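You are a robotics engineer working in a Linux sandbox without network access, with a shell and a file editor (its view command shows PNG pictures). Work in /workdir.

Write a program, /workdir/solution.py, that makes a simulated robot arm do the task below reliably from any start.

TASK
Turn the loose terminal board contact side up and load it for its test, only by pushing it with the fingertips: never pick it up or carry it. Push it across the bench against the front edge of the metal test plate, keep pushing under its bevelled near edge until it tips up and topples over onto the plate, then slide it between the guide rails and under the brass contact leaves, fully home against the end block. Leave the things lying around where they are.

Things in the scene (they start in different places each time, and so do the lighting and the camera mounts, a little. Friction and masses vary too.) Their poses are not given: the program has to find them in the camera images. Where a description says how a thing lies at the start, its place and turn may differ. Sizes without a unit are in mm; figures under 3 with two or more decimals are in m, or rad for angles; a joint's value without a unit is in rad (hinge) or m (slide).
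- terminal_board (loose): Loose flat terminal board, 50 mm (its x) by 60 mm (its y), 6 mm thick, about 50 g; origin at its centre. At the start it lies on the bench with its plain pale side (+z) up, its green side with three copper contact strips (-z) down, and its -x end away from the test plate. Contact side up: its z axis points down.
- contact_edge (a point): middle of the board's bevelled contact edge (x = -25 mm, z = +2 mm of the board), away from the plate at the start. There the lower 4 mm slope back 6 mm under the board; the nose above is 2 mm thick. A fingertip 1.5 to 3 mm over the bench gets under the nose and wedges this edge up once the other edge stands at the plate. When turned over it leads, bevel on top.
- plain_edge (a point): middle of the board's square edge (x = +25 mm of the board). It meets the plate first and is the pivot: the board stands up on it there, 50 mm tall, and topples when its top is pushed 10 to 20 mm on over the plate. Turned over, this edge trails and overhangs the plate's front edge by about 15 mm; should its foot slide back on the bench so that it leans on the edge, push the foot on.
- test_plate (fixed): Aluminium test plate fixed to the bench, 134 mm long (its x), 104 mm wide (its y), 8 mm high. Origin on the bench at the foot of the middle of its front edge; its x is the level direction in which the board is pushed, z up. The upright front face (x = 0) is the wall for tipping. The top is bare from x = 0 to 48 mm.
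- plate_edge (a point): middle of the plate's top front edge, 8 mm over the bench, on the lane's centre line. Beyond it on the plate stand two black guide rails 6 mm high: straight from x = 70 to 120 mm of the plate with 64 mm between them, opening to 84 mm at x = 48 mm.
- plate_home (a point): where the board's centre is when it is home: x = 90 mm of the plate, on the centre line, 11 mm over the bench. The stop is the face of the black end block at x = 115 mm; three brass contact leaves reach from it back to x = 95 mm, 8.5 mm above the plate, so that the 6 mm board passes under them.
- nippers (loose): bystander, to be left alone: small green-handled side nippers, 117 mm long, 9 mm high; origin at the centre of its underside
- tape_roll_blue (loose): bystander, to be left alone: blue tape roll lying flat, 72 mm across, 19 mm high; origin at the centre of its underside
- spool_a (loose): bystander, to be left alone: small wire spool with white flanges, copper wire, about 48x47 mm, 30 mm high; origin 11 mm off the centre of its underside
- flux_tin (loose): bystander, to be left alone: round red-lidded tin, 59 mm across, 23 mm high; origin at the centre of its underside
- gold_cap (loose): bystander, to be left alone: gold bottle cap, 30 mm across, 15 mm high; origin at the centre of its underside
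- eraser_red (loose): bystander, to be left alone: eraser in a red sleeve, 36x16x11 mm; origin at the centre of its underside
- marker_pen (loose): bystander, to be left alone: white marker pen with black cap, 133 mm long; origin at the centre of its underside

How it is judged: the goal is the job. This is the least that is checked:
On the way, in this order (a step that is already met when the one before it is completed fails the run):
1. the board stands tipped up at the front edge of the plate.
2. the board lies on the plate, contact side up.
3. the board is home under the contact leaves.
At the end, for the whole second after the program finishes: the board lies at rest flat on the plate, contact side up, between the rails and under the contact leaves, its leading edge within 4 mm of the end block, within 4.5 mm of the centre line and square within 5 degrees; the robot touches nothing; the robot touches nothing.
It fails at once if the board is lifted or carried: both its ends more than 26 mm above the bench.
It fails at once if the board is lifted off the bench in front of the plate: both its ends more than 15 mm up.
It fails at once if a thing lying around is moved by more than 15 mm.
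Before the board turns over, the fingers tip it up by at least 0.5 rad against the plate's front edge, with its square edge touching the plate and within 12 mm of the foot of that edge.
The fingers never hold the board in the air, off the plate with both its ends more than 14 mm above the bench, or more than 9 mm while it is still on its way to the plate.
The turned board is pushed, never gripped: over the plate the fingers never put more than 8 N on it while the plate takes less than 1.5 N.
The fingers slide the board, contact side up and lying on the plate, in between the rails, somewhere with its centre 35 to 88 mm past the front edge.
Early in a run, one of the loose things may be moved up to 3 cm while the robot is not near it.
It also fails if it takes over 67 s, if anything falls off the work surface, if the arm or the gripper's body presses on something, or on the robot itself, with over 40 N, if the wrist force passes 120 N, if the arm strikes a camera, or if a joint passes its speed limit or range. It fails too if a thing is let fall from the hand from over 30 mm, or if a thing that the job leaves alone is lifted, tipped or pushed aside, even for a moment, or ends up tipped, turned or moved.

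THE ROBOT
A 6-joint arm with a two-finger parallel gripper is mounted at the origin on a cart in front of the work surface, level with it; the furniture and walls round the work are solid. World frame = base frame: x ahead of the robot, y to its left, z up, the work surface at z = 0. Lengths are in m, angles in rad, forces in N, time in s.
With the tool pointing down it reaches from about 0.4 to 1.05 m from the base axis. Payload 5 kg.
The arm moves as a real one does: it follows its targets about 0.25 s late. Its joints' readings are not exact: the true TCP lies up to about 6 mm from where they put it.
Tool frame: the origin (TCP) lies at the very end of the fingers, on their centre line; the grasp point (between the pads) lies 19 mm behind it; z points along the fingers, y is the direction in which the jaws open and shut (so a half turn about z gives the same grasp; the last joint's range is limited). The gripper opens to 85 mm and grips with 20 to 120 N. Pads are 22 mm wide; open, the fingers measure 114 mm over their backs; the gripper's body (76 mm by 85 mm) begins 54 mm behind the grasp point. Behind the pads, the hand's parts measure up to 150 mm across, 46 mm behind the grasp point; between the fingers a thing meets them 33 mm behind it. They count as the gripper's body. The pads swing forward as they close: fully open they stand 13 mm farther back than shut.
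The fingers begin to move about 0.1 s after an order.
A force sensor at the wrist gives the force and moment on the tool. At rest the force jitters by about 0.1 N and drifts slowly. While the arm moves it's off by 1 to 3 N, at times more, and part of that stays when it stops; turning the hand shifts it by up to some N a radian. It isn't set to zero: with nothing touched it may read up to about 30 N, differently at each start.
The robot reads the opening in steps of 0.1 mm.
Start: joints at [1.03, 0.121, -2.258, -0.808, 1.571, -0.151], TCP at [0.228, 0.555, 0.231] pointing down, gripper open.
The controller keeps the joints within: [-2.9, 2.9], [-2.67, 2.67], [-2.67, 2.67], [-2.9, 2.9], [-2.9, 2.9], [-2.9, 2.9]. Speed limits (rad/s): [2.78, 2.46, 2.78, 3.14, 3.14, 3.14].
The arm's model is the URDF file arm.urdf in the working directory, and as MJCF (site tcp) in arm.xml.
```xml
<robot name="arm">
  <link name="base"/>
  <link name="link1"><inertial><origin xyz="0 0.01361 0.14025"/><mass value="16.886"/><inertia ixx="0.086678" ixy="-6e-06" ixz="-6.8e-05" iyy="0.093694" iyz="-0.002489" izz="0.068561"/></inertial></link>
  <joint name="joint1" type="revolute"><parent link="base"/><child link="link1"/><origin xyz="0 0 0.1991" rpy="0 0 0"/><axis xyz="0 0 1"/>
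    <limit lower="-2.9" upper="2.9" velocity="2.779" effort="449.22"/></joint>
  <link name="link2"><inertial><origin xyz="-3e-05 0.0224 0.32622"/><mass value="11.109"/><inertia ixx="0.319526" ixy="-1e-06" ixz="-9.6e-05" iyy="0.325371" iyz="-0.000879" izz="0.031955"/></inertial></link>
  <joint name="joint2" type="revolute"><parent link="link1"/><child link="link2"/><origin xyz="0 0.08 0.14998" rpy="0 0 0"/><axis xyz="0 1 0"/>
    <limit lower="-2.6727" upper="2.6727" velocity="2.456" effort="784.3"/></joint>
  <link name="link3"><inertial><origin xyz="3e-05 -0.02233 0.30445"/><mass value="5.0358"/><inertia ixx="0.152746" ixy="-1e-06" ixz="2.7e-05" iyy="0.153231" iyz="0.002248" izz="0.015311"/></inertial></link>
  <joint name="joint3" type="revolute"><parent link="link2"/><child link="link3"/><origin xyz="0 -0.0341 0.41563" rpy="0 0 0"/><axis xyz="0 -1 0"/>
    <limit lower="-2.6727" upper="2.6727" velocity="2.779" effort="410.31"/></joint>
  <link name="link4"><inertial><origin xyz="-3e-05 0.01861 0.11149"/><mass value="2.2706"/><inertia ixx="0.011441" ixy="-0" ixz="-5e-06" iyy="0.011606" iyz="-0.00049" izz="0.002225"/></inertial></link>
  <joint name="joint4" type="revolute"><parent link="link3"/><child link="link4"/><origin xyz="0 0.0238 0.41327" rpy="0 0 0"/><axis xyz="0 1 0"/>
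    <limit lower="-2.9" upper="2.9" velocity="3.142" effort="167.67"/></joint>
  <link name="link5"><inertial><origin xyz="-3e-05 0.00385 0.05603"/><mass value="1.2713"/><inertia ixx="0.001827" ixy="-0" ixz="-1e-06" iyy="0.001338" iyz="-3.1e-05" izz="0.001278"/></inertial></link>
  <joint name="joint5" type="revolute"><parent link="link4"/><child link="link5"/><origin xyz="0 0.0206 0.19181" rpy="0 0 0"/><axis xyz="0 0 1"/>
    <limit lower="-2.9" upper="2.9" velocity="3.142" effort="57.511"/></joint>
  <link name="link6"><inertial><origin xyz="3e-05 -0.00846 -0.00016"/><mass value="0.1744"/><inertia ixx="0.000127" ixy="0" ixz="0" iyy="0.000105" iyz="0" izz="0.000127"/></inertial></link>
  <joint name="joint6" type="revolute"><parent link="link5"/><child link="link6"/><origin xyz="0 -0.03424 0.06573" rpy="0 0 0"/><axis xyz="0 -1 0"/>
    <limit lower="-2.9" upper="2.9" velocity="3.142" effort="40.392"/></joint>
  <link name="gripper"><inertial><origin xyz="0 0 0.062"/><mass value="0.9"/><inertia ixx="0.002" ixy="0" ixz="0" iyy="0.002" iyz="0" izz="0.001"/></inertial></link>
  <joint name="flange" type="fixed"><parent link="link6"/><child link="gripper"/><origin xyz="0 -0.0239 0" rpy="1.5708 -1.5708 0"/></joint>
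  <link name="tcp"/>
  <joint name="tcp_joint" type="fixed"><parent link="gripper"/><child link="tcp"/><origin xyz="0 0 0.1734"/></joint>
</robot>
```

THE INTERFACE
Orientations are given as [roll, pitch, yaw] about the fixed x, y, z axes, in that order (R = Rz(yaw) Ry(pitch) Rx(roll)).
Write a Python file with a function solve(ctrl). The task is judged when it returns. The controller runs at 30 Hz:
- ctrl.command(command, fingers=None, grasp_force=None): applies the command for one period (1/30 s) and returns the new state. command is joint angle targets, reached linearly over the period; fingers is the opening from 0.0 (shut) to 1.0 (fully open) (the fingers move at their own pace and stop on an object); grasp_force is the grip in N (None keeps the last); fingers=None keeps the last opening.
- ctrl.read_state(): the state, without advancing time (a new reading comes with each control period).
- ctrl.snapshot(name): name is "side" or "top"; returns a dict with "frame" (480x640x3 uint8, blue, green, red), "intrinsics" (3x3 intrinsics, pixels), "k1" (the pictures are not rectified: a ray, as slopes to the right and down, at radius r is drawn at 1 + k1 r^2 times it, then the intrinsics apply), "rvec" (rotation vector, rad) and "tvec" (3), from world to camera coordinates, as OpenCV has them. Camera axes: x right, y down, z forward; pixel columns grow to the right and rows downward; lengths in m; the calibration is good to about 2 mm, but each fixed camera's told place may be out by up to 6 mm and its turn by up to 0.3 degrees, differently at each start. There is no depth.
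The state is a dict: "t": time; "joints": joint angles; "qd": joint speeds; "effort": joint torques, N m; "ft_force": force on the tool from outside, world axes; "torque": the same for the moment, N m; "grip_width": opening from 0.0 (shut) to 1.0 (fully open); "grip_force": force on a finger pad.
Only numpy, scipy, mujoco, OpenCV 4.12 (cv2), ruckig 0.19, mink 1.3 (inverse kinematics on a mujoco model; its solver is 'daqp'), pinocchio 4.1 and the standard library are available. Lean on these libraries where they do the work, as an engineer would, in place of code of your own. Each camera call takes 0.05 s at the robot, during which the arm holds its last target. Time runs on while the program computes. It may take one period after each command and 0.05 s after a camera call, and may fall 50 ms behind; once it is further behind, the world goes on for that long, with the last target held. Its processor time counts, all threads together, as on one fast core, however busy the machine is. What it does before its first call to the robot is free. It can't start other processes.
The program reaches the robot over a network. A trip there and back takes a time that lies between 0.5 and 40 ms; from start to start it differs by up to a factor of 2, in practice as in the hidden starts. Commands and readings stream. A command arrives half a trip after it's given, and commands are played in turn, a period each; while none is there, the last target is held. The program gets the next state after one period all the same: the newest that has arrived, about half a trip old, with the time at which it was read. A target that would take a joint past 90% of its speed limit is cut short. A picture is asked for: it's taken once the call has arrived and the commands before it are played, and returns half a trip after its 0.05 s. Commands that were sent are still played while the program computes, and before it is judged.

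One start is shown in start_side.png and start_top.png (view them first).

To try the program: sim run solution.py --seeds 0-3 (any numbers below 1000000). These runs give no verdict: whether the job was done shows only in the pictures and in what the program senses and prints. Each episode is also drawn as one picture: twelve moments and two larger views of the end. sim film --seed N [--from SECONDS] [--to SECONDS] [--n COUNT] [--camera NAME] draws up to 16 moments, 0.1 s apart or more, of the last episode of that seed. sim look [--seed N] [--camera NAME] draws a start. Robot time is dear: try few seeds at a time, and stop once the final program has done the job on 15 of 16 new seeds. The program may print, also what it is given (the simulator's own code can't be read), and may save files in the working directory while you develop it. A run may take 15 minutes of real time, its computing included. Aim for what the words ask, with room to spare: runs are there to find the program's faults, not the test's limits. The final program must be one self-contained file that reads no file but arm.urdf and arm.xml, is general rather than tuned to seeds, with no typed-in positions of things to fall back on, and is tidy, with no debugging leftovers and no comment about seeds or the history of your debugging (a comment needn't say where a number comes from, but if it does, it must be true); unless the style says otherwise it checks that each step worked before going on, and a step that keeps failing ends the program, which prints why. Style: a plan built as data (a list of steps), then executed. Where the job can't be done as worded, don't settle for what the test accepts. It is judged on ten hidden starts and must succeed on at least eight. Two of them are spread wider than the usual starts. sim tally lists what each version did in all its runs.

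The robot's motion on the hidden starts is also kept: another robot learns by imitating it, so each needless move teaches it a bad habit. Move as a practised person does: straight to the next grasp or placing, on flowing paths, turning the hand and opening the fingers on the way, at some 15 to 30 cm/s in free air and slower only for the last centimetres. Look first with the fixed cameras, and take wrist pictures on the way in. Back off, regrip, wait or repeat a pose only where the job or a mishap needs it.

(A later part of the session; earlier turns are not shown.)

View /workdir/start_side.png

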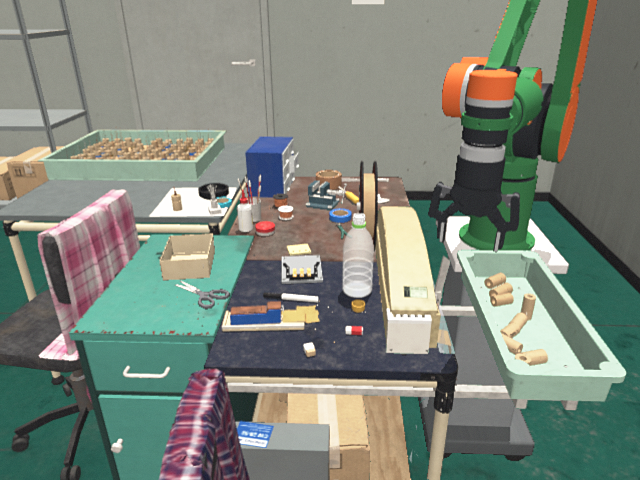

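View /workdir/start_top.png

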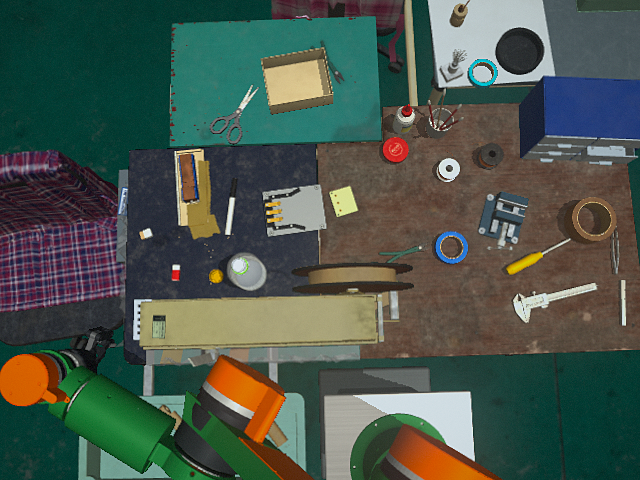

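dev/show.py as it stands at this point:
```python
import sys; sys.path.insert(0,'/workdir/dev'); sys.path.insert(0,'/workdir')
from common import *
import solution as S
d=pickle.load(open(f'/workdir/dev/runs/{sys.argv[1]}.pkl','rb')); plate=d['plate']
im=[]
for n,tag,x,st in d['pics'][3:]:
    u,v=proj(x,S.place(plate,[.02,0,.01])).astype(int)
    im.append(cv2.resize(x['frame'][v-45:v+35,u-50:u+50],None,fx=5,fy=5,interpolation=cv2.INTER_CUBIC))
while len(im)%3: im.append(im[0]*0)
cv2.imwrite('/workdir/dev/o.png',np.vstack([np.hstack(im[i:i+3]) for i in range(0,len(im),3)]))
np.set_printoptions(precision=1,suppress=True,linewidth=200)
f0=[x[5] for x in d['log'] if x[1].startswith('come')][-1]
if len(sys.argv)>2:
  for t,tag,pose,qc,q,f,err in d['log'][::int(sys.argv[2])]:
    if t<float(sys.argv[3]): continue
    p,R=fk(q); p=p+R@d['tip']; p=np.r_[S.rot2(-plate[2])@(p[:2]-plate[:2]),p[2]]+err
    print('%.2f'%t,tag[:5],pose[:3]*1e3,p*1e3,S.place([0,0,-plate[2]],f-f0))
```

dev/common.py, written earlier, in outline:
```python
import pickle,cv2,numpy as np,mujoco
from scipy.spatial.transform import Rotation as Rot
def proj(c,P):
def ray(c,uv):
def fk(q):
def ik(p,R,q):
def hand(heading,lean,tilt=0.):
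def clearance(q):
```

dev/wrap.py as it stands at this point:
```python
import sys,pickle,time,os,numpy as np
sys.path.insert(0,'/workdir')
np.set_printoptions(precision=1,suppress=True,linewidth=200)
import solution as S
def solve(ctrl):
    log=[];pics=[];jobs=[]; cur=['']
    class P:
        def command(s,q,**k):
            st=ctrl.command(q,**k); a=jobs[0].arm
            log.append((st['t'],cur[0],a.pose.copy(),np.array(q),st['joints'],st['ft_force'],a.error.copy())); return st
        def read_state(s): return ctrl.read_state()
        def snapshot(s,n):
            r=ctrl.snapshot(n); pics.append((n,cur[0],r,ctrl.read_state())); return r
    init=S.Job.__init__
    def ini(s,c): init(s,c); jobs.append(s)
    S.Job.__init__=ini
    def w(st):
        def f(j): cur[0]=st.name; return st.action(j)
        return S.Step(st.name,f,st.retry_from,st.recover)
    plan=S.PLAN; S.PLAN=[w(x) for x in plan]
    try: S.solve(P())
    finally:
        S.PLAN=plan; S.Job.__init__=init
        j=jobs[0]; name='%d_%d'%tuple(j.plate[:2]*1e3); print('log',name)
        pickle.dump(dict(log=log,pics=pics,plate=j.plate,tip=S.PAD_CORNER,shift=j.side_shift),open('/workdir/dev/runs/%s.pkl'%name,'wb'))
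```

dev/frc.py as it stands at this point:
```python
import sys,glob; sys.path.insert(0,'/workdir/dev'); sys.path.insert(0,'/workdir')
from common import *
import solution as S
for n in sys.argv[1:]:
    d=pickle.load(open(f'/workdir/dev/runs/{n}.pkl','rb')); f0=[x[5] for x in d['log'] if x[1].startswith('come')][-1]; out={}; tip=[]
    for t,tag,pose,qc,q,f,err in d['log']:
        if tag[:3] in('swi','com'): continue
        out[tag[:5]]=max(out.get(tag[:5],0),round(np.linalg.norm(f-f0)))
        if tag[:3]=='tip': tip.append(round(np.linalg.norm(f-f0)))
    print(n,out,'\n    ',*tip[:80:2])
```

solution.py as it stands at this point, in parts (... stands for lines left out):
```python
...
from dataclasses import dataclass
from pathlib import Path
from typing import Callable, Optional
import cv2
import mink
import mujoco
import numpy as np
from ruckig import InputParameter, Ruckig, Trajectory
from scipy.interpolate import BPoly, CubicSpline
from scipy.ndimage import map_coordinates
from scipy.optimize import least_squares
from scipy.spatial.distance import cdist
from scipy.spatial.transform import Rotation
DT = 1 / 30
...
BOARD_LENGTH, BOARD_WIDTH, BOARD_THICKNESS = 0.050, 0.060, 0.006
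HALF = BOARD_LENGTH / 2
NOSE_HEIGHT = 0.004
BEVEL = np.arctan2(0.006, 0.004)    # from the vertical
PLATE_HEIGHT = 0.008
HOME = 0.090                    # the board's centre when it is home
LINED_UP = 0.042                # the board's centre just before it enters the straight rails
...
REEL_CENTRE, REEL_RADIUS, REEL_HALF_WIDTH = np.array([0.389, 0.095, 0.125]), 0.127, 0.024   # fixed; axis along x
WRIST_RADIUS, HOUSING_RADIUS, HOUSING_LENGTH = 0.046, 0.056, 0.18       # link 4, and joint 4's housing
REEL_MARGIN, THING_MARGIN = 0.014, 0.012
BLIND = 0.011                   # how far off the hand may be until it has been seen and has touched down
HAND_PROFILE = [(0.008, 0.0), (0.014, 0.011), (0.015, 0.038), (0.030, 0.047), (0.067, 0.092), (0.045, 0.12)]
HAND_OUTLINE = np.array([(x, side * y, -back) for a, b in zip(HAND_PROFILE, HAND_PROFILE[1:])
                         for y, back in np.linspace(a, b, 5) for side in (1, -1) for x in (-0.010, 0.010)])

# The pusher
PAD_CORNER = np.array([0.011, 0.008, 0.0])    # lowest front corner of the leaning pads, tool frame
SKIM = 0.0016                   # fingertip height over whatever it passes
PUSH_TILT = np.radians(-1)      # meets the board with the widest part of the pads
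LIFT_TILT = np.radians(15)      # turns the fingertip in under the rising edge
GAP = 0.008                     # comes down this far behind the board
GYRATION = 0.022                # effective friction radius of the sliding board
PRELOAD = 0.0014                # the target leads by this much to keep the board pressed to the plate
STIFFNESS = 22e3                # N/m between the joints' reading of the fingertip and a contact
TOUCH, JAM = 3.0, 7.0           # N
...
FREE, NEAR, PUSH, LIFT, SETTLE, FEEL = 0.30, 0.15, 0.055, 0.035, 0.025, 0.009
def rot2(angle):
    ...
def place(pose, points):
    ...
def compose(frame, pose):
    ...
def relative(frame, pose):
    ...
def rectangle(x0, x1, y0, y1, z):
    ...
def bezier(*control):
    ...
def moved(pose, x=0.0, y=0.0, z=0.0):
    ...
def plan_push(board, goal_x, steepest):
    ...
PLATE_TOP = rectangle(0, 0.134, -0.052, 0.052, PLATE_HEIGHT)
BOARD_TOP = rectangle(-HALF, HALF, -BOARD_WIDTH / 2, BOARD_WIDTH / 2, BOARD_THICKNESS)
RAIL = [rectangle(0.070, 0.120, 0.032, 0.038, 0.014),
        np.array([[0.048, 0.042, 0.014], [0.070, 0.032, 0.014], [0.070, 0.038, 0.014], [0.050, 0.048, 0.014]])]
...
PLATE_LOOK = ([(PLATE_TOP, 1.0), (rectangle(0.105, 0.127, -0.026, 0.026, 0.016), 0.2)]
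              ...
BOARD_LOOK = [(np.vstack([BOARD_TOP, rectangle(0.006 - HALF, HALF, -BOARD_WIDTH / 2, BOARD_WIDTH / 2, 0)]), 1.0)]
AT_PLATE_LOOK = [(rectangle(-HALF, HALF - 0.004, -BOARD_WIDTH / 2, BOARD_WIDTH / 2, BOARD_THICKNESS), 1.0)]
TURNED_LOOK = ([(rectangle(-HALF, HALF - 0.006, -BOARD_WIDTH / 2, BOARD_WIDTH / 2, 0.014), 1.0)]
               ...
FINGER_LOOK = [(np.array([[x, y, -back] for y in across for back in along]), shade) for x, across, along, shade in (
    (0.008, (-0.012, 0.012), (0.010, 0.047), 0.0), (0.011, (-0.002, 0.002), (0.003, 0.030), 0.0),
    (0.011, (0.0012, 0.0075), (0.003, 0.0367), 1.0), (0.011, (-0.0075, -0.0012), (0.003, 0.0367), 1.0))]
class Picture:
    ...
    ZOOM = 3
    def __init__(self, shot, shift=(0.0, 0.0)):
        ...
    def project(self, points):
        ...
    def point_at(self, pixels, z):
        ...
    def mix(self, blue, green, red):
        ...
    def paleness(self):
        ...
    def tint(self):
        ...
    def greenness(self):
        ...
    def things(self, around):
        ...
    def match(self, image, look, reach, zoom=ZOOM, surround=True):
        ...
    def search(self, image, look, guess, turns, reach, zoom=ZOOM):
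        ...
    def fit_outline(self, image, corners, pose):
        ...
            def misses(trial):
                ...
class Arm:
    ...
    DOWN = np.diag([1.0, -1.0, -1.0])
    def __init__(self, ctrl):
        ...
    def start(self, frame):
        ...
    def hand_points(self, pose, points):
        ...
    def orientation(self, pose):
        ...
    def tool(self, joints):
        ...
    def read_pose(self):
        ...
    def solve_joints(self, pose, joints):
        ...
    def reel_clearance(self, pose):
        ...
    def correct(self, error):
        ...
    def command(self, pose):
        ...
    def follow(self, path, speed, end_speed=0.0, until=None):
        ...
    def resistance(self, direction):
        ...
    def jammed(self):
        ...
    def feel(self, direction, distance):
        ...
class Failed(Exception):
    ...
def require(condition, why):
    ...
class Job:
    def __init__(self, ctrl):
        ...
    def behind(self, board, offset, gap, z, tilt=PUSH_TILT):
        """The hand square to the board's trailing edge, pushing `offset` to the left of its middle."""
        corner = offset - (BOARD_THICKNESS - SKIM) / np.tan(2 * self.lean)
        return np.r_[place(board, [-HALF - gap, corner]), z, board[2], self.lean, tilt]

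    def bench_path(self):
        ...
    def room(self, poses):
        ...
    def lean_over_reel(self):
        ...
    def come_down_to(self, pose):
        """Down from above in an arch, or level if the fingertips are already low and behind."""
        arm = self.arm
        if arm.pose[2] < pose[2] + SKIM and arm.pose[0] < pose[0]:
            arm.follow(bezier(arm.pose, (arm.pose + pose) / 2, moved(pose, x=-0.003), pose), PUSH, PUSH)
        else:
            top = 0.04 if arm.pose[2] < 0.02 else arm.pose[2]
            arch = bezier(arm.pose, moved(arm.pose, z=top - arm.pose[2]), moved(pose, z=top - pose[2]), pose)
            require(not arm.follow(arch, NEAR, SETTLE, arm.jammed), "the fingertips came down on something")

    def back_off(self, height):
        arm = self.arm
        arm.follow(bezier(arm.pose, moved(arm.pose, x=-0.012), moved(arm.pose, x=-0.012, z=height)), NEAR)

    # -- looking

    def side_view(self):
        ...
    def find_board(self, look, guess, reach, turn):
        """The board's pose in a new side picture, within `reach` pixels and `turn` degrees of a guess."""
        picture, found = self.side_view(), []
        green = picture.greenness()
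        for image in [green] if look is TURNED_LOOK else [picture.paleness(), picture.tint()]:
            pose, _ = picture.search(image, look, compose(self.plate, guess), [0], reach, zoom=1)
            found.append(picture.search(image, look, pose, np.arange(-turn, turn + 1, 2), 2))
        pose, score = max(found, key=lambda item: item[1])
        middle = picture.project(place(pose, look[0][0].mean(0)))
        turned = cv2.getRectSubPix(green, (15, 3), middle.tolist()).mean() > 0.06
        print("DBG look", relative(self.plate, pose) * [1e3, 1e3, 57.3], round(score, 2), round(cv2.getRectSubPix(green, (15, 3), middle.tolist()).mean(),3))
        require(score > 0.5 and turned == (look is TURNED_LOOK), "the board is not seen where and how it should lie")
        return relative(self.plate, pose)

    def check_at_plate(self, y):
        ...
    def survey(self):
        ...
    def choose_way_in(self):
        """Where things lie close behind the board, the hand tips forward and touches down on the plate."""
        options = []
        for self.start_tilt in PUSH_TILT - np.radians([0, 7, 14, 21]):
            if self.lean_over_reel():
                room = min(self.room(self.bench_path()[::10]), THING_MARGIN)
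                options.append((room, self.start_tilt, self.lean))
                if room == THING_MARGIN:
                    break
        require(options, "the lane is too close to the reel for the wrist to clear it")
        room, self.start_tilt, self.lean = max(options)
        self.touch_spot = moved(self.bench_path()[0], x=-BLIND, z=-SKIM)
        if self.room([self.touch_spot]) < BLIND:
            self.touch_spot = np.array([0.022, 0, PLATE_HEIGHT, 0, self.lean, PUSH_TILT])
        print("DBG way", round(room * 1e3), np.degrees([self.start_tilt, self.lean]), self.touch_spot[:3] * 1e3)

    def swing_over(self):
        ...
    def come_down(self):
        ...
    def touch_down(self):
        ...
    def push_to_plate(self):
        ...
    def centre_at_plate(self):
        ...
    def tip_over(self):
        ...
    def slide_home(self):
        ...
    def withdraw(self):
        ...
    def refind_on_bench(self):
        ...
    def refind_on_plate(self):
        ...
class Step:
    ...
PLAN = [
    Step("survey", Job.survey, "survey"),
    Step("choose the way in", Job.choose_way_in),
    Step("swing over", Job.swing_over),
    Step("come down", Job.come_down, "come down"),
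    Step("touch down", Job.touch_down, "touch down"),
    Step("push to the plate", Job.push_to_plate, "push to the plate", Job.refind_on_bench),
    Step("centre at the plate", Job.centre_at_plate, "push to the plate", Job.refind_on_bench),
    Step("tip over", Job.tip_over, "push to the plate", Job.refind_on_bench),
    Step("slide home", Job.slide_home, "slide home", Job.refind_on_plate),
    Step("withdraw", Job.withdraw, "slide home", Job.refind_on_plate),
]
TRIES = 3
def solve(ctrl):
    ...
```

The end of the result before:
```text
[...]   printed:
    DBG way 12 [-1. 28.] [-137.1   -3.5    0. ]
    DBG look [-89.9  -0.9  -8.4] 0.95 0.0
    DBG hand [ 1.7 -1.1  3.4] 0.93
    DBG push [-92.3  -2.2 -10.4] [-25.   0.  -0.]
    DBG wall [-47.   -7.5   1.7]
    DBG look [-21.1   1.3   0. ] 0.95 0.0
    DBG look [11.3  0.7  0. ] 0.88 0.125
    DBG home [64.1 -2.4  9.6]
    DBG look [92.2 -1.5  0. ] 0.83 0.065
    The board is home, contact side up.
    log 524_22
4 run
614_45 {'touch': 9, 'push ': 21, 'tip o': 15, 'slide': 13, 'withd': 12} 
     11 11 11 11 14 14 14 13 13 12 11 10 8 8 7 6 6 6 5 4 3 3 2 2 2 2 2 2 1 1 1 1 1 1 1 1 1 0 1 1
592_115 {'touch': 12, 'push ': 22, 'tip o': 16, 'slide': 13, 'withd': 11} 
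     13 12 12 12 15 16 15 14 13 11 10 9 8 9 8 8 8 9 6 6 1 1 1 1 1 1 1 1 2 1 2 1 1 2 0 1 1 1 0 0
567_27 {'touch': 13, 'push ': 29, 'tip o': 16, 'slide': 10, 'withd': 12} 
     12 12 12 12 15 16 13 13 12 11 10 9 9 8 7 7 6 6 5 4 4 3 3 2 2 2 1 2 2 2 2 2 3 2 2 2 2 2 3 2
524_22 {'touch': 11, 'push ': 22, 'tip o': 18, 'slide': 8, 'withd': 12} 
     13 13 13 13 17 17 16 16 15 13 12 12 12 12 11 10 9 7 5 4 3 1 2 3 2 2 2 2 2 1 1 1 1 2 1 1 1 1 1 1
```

```bash
cd /workdir/dev; for r in 614_45 592_115 567_27 524_22; do echo $r; python3 show.py $r 1 9 | tr -d '[]' | awk '$2=="slide" && $6>10 && $6<40 && ($9<-2.5 || NR%4==0)' | head -14; done; python3 show.py 567_27 1 5 | grep push | head -60 | awk 'NR>22'
```

View /workdir/pics/film_22_3.png

```text
614_45
12.24 slide 24.7 -3.6  9.6 10.9 -3.5  9.6 -0.8 -1.7 -0.9
12.38 slide 32.1 -3.6  9.6 18.3 -3.7  9.7 -0.2 -0.6 -0.5
12.47 slide 37.6 -3.6  9.6 23.5 -3.9  9.7 -10.8  -8.1   0.5
12.51 slide 23.5 -3.9  9.7 25.1 -4.3  9.9 -2.1 -2.4  0.4
12.64 slide 20.3 -3.9 10.2 29.8 -4.   9.6 -0.5 -0.1 -0.3
12.78 slide 13.5 -3.9 17.  25.8 -4.1  9.4  0.8 -1.1 -0.3
12.91 slide 11.6 -3.9 26.8 18.8 -3.3 11.4 -0. -0. -1.
13.04 slide 11.5 -3.9 30.  14.1 -3.5 19.3 -0.3 -0.2  0.1
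13.24 slide 12.2 -3.6 29.9 12.5 -5.9 30.4 -0.1 -0.7  0. 
13.38 slide 17.6 -1.1 26.8 12.2 -4.6 30.1 -0.3 -1.  -0.7
13.51 slide 21.9  0.9 16.9 13.4 -2.9 28.5 -0.2 -0.6  0.2
13.64 slide 22.4  1.2 10.4 18.1 -1.5 23.9 -0.5 -1.3  0.7
13.78 slide 25.6  1.2  9.6 20.9  1.1 15.2 -0.1 -1.1 -0.1
13.91 slide 32.4  0.9  9.6 22.7  3.3  9.1 -0.3 -0.6 -0.2
592_115
12.78 slide 30.5 -4.1  9.6 16.8 -4.2  9.6 -0.2 -0.1 -0.2
12.92 slide 37.8 -4.1  9.6 23.8 -4.4  9.8 -9.5 -8.5 -0.1
13.05 slide 22.1 -4.4  9.9 30.1 -4.4  9.7  0.6 -0.3 -0.5
13.18 slide 15.1 -4.4 14.4 27.6 -4.8  9.7  0.4 -0.1 -0.9
13.32 slide 12.1 -4.4 24.8 20.9 -4.6 10.6 -1.   0.8  0.1
13.45 slide 11.8 -4.4 29.8 15.2 -3.6 16.6 -0.5 -0.3 -0.5
13.64 slide 12.1 -4.4 30.  12.7 -6.3 29.3 -0.5 -0.8 -0.1
13.78 slide 17.5 -3.9 28.7 12.4 -5.7 30.6 -0.6  0.1  0.1
13.91 slide 25.6 -3.2 20.2 13.6 -4.4 29.3 -0.7 -0.6 -0.5
14.04 slide 27.5 -3.  11.6 19.5 -2.9 25.3 1.3 1.3 0.4
14.18 slide 29.5 -2.9  9.6 24.9 -2.  17.2 -0.1 -0.5 -0.6
14.31 slide 35.8 -2.7  9.6 27.3 -1.1 10.2  0.1 -0.7 -1.1
14.44 slide 43.1 -2.1  9.6 30.8 -1.7  9.1 -0.3 -0.1 -0.8
14.57 slide 50.5 -2.   9.6 37.3 -2.5 10.  -1.1 -0.  -0.4
567_27
14.18 slide 26.6 -5.6  9.6 12.9 -5.9  9.6  0.8 -1.5  2. 
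14.31 slide 34.  -5.6  9.6 20.3 -5.8  9.7  0.7 -0.6  0.6
14.38 slide 37.7 -5.6  9.6 23.8 -5.9  9.8 -7.2 -6.5  2.2
14.41 slide 23.7 -5.9  9.8 25.3 -6.2  9.9 -5.1 -5.1  3.2
14.44 slide 23.5 -5.9  9.8 27.3 -6.3  9.9 -1.2 -2.1  2.8
14.57 slide 18.8 -5.9 10.9 29.5 -6.1  9.7  1.  -0.9  2.2
14.71 slide 12.8 -5.9 19.7 24.2 -6.4  9.7  1.3 -0.2  0.9
14.84 slide 11.8 -5.9 28.2 17.5 -5.  12.7  0.4 -1.5  1.1
14.97 slide 11.8 -5.9 30.  13.7 -5.9 21.7  0.8 -0.8  1.2
15.18 slide 13.3 -5.  29.7 12.5 -7.9 30.8  0.6 -1.2  1.3
15.31 slide 19.5 -1.6 24.9 12.3 -6.2 29.9  0.4 -1.7  1.2
15.44 slide 22.7  0.1 14.7 15.  -4.1 27.8  0.6 -0.6  2.5
15.57 slide 23.   0.3  9.6 19.7 -2.1 22.1  0.5 -0.7  2. 
15.71 slide 27.6  0.4  9.6 22.1  0.7 13.3 -0.4 -0.9  1.6
524_22
13.04 slide 28.7 -2.4  9.6 15.1 -2.4  9.6 -1.2  1.3 -0.5
13.18 slide 36.  -2.4  9.6 22.4 -2.5  9.7 -1.   1.3 -1.6
13.21 slide 37.9 -2.4  9.6 24.1 -2.6  9.7 -7.  -3.6 -1.4
13.24 slide 39.7 -2.4  9.6 25.6 -2.9  9.8 -5.  -2.3 -0. 
13.31 slide 43.4 -2.4  9.6 29.7 -2.8  9.8 -0.7  1.2 -1.5
13.44 slide 50.7 -2.4  9.6 37.1 -2.4  9.6 -0.6  0.7  0.1
6.24 push  [ 8.5  3.1 30. ] [11.   0.9 31. ] [ 0.6 -1.   2.1]
6.28 push  [ 6.9  3.  30. ] [10.9  1.2 31. ] [ 0.5 -0.8  1.9]
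6.31 push  [ 4.8  2.9 29.9] [10.8  1.6 30.7] [ 0.3 -0.8  1.5]
6.34 push  [ 2.2  2.7 29.9] [10.5  2.1 30.3] [ 0.5 -0.5  1.4]
6.38 push  [-1.   2.6 29.8] [10.   2.5 30. ] [ 0.6 -0.9  1.5]
6.41 push  [-4.6  2.4 29.7] [ 9.3  2.8 29.7] [ 0.9 -1.7  1.4]
6.44 push  [-8.8  2.1 29.6] [ 8.3  3.  29.4] [ 0.8 -0.8  0.9]
6.47 push  [-13.4   1.9  29.4] [ 6.9  3.2 29.2] [ 0.2 -0.9  0.9]
6.51 push  [-18.3   1.6  29.2] [ 5.2  3.3 28.9] [ 1.7 -1.   0.8]
6.54 push  [-23.3   1.4  29. ] [ 2.9  3.5 28.6] [ 2.  -1.9  1.4]
6.58 push  [-28.3   1.1  28.7] [ 0.3  3.6 28.3] [ 1.8 -0.6  0.8]
6.61 push  [-33.4   0.9  28.4] [-2.9  3.5 28.1] [ 1.2 -0.8  1.1]
6.64 push  [-38.4   0.6  28. ] [-6.4  3.2 28.1] [ 0.8 -1.1  1.8]
6.67 push  [-43.4   0.3  27.7] [-10.3   2.9  28.1] [ 0.5 -1.1  1.5]
6.71 push  [-48.4   0.1  27.2] [-14.5   2.5  28.1] [ 0.8 -0.9  1.1]
6.74 push  [-53.4  -0.2  26.7] [-18.9   2.1  28.2] [1.9 0.  1.4]
6.78 push  [-58.4  -0.5  26.2] [-23.4   1.7  28.2] [ 1.  -0.4 -0.3]
6.81 push  [-63.4  -0.7  25.6] [-28.1   1.2  28.1] [1.8 0.9 0. ]
6.84 push  [-68.4  -1.   25. ] [-32.9   0.8  28. ] [ 1.5 -1.4  1.2]
6.88 push  [-73.4  -1.3  24.3] [-37.7   0.4  27.9] [ 1.4 -1.   0.6]
6.91 push  [-78.4  -1.5  23.5] [-42.6  -0.   27.8] [ 2.2 -2.   2. ]
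6.94 push  [-83.3  -1.8  22.6] [-47.4  -0.5  27.7] [ 2.4 -1.9  3.2]
6.97 push  [-88.3  -2.   21.6] [-52.3  -1.   27.5] [ 0.7 -3.   2.2]
7.01 push  [-93.2  -2.3  20.5] [-57.2  -1.4  27.1] [ 1.2 -2.5  2.2]
7.04 push  [-98.1  -2.6  19.2] [-62.1  -1.7  26.6] [ 0.7 -1.2  1.8]
7.08 push  [-102.9   -2.8   17.8] [-67.  -2.  26.] [-0.  -0.2  1.7]
7.11 push  [-107.4   -3.    16.2] [-71.8  -2.2  25.1] [ 0.8 -0.4  0.4]
7.14 push  [-111.5   -3.3   14.4] [-76.7  -2.4  24.2] [ 0.3 -1.7  1. ]
7.17 push  [-115.    -3.5   12.5] [-81.5  -2.6  23.1] [ 0.2 -0.7  1.8]
7.21 push  [-117.9   -3.6   10.6] [-86.3  -2.7  21.9] [-0.3 -1.2  1.7]
7.24 push  [-120.    -3.7    8.6] [-91.   -2.8  20.5] [ 0.2 -0.5  1.4]
7.28 push  [-121.5   -3.8    6.6] [-95.6  -2.8  19. ] [ 0.6 -1.2  2.6]
7.31 push  [-122.4   -3.8    4.9] [-99.9  -2.7  17.3] [ 0.9 -3.1  2.8]
7.34 push  [-122.8   -3.9    3.5] [-103.9   -2.5   15.5] [ 0.7 -1.9  2. ]
7.38 push  [-123.    -3.9    2.5] [-107.4   -2.2   13.6] [-0.9 -0.4  0.8]
7.41 push  [-123.1   -3.9    1.6] [-110.5   -2.    11.7] [ 0.3 -1.2  0.8]
7.44 push  [-122.2   -4.     1.6] [-113.1   -1.9    9.8] [0.5 0.2 1.1]
7.47 push  [-121.2   -4.2    1.6] [-115.3   -1.9    8. ] [ 0.8 -0.5  2.2]
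Traceback (most recent call last):
  File "/workdir/dev/show.py", line 17, in <module>
    print('%.2f'%t,tag[:5],pose[:3]*1e3,p*1e3,S.place([0,0,-plate[2]],f-f0))
    ~~~~~^^^^^^^^^^^^^^^^^^^^^^^^^^^^^^^^^^^^^^^^^^^^^^^^^^^^^^^^^^^^^^^^^^^
BrokenPipeError: [Errno 32] Broken pipe
```

```text
The path /workdir/pics/film_22_3.png does not exist. Please provide a valid path.
```

```bash
cd /workdir/dev; cat > probe3.py <<'E'
import sys; sys.path.insert(0,'/workdir')
import numpy as np, solution as S
def solve(ctrl):
    j=S.Job(ctrl); j.survey(); j.choose_way_in(); a=j.arm; L=np.radians(30)
    j.touch_spot=np.array([.025,0,.008,0,L,0]); j.swing_over()
    for t in (0,-15,-30,15):
        lift=.022*np.sin(np.radians(max(t,0)))*np.cos(L)/np.cos(L)
        p=np.array([.025,0,.008+.002+lift,0,L,np.radians(t)])
        a.follow([S.moved(p,z=.006),p],.05,S.FEEL)
        for _ in range(12): a.command(p)
        c=a.feel([0,0,-1],.015); print(t,(c[2]-lift)*1e3)
        a.follow([S.moved(a.pose,z=.01)],.05)
E
cd ..; sim run dev/probe3.py --seeds 4
```

```text
seed 4: ran (15.28 s)
  peaks (forces smoothed over 0.04 s; joint_speed as a share of its limit): {'wrist_N': 26.57, 'joint_speed': 0.24}
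  printed:
    DBG way 12 [-1. 22.] [22.  0.  8.]
    0 4.810380868967318
    -15 3.4266920613856118
    -30 2.8612932911303752
    15 3.7120266156065633
seed 4 drawn, picture: /workdir/pics/film_26_4.png
1 run
```

```bash
cd /workdir; python3 - <<'E'
s=open('solution.py').read()
def rep(a,b):
    global s
    assert a in s,a
    s=s.replace(a,b)
rep('''        corner = offset - (BOARD_THICKNESS - SKIM) / np.tan(2 * self.lean)
''','''        height = BOARD_THICKNESS - SKIM
        inner, outer = (height * np.cos(self.lean) - PAD_ROUNDING) / np.sin(self.lean), -height * np.tan(self.lean)
        corner = offset - (inner + outer) / 2       # the flat of the pads meets the board between these two
''')
rep('''SKIM = 0.0016 ''','''PAD_ROUNDING = 0.003            # the flank is flat from this far behind the tip
SKIM = 0.0015 ''')
a=s.index("        else:\n            top = 0.04"); b=s.index('    def back_off')
s=s[:a]+'''            return
        above = moved(pose, z=0.018)
        if abs(arm.pose[0] - pose[0]) > 0.012:
            rise = moved(arm.pose, z=max(0.035 - arm.pose[2], 0))
            arm.follow(bezier(arm.pose, rise, moved(above, z=0.02), above), NEAR, LIFT)
        stopped = arm.follow(bezier(arm.pose, moved(pose, z=0.010), pose), PUSH, SETTLE, arm.jammed)
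        require(not stopped, "the fingertips came down on something")

'''+s[b:]
rep(".mean() > 0.06",".mean() > 0.03")
rep("if self.room([self.touch_spot]) < BLIND:","if self.start_tilt != PUSH_TILT or self.room([self.touch_spot]) < BLIND:")
open('solution.py','w').write(s)
s=open('dev/wrap.py').read()
s=s.replace("a.error.copy())); return st","""a.error.copy()))
            if marks and cur[0][:4]==marks[0][0] and a.pose[2]<.011 and a.pose[0]>marks[0][1]:
                marks.pop(0); pics.append(('extra',cur[0],ctrl.snapshot('side'),ctrl.read_state()))
            return st""").replace("cur=['']","cur=['']; marks=[('push',-.0545),('slid',.010),('slid',.028)] if os.path.exists('/workdir/dev/EXTRA') else []")
open('dev/wrap.py','w').write(s)
E
cat > dev/drift.py <<'E'
import sys,glob; sys.path.insert(0,'/workdir/dev'); sys.path.insert(0,'/workdir')
from common import *
import solution as S
np.set_printoptions(precision=1,suppress=True,linewidth=200)
for n in sys.argv[1:]:
    d=pickle.load(open(f'/workdir/dev/runs/{n}.pkl','rb')); print(n)
    for nm,tag,sh,st in d['pics']:
      if nm=='extra':
        class C:
            def snapshot(s,n): return sh
            def read_state(s): return st
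        j=S.Job(C()); j.plate=d['plate']; j.side_shift=d['shift']; l=[l for l in d['log'] if l[0]<=st['t']][-1]
        j.arm.frame=j.plate; j.arm.error=l[6]; j.arm.state=st; p=j.arm.read_pose()
        print('  finger',p[:2]*1e3,np.degrees(p[3:5]),end=' ')
        try: j.find_board(S.BOARD_LOOK if tag[0]=='p' else S.TURNED_LOOK,np.array([p[0]+.025,0,0]),5,16)
        except S.Failed: pass
E
touch dev/EXTRA; sim run dev/wrap.py --seeds 2-7 | grep -v drawn | tee dev/out.txt; L=$(awk '$1=="log"{print $2}' dev/out.txt); python3 dev/frc.py $L; python3 dev/drift.py $L
```

```text
seed 2: ran (15.94 s, 0.05 s of it while the program computed)
  peaks (forces smoothed over 0.04 s; joint_speed as a share of its limit): {'wrist_N': 19.84, 'joint_speed': 0.19}
  printed:
    DBG way 12 [-1. 22.] [-109.5    7.7    0. ]
    DBG look [-65.6   4.3 -10.2] 0.98 0.0
    DBG hand [ 0.4 -8.4  3.4] 0.95
    DBG push [-65.6   4.3 -10.2] [-25.   0.  -0.]
    DBG wall [-51.9  -2.4   1.5]
    DBG look [-23.5   1.3   0. ] 0.93 0.0
    DBG look [6.7 1.5 0. ] 0.94 0.131
    DBG home [64.3  0.4  9.5]
    DBG look [88.1 -0.7  0. ] 0.82 0.058
    The board is home, contact side up.
    log 614_45
seed 3: ran (16.59 s, 0.07 s of it while the program computed)
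  peaks (forces smoothed over 0.04 s; joint_speed as a share of its limit): {'wrist_N': 20.99, 'joint_speed': 0.21}
  printed:
    DBG way 12 [-1. 24.] [-135.1   -0.2    0. ]
    DBG look [-86.3  -1.9  -9.8] 0.96 0.0
    DBG hand [-4.1 -4.5  3.6] 0.95
    DBG push [-90.9  -1.2  -7.8] [-25.  -0.  -0.]
    DBG wall [-48.6  -3.6   1.5]
    DBG look [-18.8  -0.3   0. ] 0.91 0.0
    DBG look [13.1 -0.1  0. ] 0.91 0.124
    DBG home [64.3 -0.4  9.5]
    DBG look [93.7 -0.6  0. ] 0.85 0.074
    The board is home, contact side up.
    log 592_115
seed 4: ran (16.71 s, 0.07 s of it while the program computed)
  peaks (forces smoothed over 0.04 s; joint_speed as a share of its limit): {'wrist_N': 20.88, 'joint_speed': 0.19}
  printed:
    DBG way 12 [-1. 22.] [-135.7   -2.2    0. ]
    DBG look [-89.   -2.1  -4.8] 0.97 0.0
    DBG hand [0.3 4.7 3.4] 0.95
    DBG push [-91.4  -2.6  -8.8] [-25.  -0.  -0.]
    DBG wall [-49.4  -4.7   1.5]
    DBG look [-19.6   1.9   0. ] 0.9 0.0
    DBG look [9.3 1.  0. ] 0.93 0.114
    DBG home [64.1  0.1  9.5]
    DBG look [90.3 -0.9  0. ] 0.87 0.063
    The board is home, contact side up.
    log 567_27
seed 5: ran (16.78 s, 0.06 s of it while the program computed)
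  peaks (forces smoothed over 0.04 s; joint_speed as a share of its limit): {'wrist_N': 20.87, 'joint_speed': 0.2}
  printed:
    DBG way 12 [-1. 28.] [-136.6   -0.5    0. ]
    DBG look [-89.9  -0.9  -8.4] 0.95 0.0
    DBG hand [ 1.7 -1.1  3.4] 0.93
    DBG push [-92.3  -2.2 -10.4] [-25.   0.  -0.]
    DBG wall [-47.1  -4.4   1.6]
    DBG look [-20.7   0.4   0. ] 0.95 0.0
    DBG look [11.3 -0.2  0. ] 0.89 0.124
    DBG home [64.1 -0.   9.5]
    DBG look [92.1 -0.6  0. ] 0.84 0.066
    The board is home, contact side up.
    log 524_22
seed 6: ran (17.24 s, 0.06 s of it while the program computed)
  peaks (forces smoothed over 0.04 s; joint_speed as a share of its limit): {'wrist_N': 20.83, 'joint_speed': 0.23}
  printed:
    DBG way 12 [-1. 36.] [-90.1   5.2   0. ]
    DBG look [-43.7   0.   -0.1] 0.86 0.0
    DBG hand [-2.6 -4.   3.2] 0.96
    DBG push [-46.3   2.   -4.1] [-25.   0.  -0.]
    DBG wall [-49.6   0.9   1.5]
    DBG look [-22.8   2.    0. ] 0.91 0.0
    DBG look [9. 2. 0.] 0.91 0.117
    'slide home' failed: the board jammed on its way in
    DBG look [53.7 -1.1  0. ] 0.92 0.128
    DBG home [64.1 -1.7  9.5]
    DBG look [90.1 -0.9  0. ] 0.84 0.068
    The board is home, contact side up.
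    log 472_23
seed 7: ran (18.32 s, 0.05 s of it while the program computed)
  peaks (forces smoothed over 0.04 s; joint_speed as a share of its limit): {'wrist_N': 21.75, 'joint_speed': 0.23}
  printed:
    DBG way 12 [-1. 30.] [-125.1    8.5    0. ]
    DBG look [-75.8   7.6   7.5] 0.96 0.0
    DBG hand [ 3.3 -6.4  3.3] 0.95
    DBG push [-80.6   6.7   7.5] [-25.   0.   0.]
    DBG wall [-47.    6.2   1.5]
    DBG look [-19.3   2.4   0. ] 0.92 0.0
    DBG look [11.4  1.9  0. ] 0.93 0.102
    'slide home' failed: the board jammed on its way in
    DBG look [56.3 -1.3  0. ] 0.93 0.107
    DBG home [64.2 -2.9  9.5]
    DBG look [92.2 -0.4  0. ] 0.83 0.053
    The board is home, contact side up.
    log 502_36
6 run
614_45 {'touch': 9, 'push ': 21, 'tip o': 14, 'slide': 5, 'withd': 11} 
     10 10 10 10 12 13 13 12 11 10 9 9 8 7 7 6 6 5 4 4 3 3 3 3 3 3 3 3 3 3 2 3 2 2 3 3 2 2 3 2
592_115 {'touch': 11, 'push ': 22, 'tip o': 17, 'slide': 5, 'withd': 11} 
     12 12 12 12 16 17 17 14 14 12 11 12 10 11 11 11 9 9 7 7 2 2 1 1 1 1 2 0 1 0 1 2 1 1 1 1 1 0 1 1
567_27 {'touch': 13, 'push ': 24, 'tip o': 15, 'slide': 3, 'withd': 10} 
     12 12 12 12 15 15 15 15 13 12 10 10 9 9 8 7 7 6 5 4 3 2 1 2 2 2 1 2 1 1 2 2 1 2 2 3 2 2 2 2
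524_22 {'touch': 11, 'push ': 22, 'tip o': 17, 'slide': 4, 'withd': 12} 
     13 13 13 14 16 17 17 16 15 13 13 13 12 12 11 11 10 8 8 7 3 2 3 1 2 2 2 2 1 1 1 1 2 1 1 1 1 1 1 1
472_23 {'touch': 12, 'push ': 24, 'tip o': 15, 'slide': 9, 'withd': 10} 
     12 12 12 12 14 15 15 14 13 12 10 10 10 9 8 7 8 7 7 5 2 1 2 1 1 1 2 2 2 1 1 1 2 2 2 2 1 2 2 2
502_36 {'touch': 12, 'push ': 24, 'tip o': 15, 'slide': 7, 'withd': 11} 
     11 11 11 11 14 15 14 13 10 9 9 7 7 6 6 6 5 5 5 1 2 3 2 3 2 3 2 3 2 1 3 2 2 3 2 2 3 3 3 3
614_45
  finger [-61.2  -0.7] [-2.8 22. ] DBG look [-36.2   0.1  -2. ] 0.94 0.0
  finger [1. 1.] [ 0. 22.] DBG look [21.2  1.4  0. ] 0.93 0.116
  finger [18.9  0.4] [-0. 22.] DBG look [39.4  0.5  0. ] 0.92 0.121
592_115
  finger [-60.2  -3.8] [-1.2 24. ] DBG look [-35.1  -1.9  -2. ] 0.92 0.0
  finger [-0.1 -1.1] [ 0.  23.9] DBG look [25.  -0.8  2. ] 0.91 0.126
  finger [18.8 -0.5] [-0. 24.] DBG look [45.8 -0.9 -2. ] 0.91 0.12
567_27
  finger [-60.3  -5.2] [-1.4 22. ] DBG look [-37.3  -1.6   0. ] 0.91 0.0
  finger [0.3 0.3] [ 0.  21.9] DBG look [25.  1.  2.] 0.9 0.103
  finger [18.8  0. ] [-0. 22.] DBG look [43.8  0.   0. ] 0.89 0.107
524_22
  finger [-60.2  -4.7] [-1.5 28. ] DBG look [-39.8  -1.7  -2. ] 0.92 0.0
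  finger [ 0.  -0.7] [ 0.  27.9] DBG look [25.1 -0.9  2. ] 0.9 0.124
  finger [18.5 -0.1] [-0. 28.] DBG look [43.5 -0.   0. ] 0.9 0.128
472_23
  finger [-60.7   3. ] [-2.2 36. ] DBG look [-38.1   0.8   0. ] 0.88 0.0
  finger [0.1 3.4] [ 0.  35.9] DBG look [22.8  0.8  0. ] 0.91 0.123
  finger [18.7  2.7] [-0. 36.] DBG look [41.6 -1.2  0. ] 0.91 0.123
502_36
  finger [-60.5   7.1] [ 1.4 30. ] DBG look [-36.5   3.7   6. ] 0.93 0.0
  finger [0.1 2.4] [ 0.  29.9] DBG look [27.5 -0.3  2. ] 0.91 0.087
  finger [18.9  1.9] [-0. 30.] DBG look [44.4 -1.8  0. ] 0.93 0.096
```

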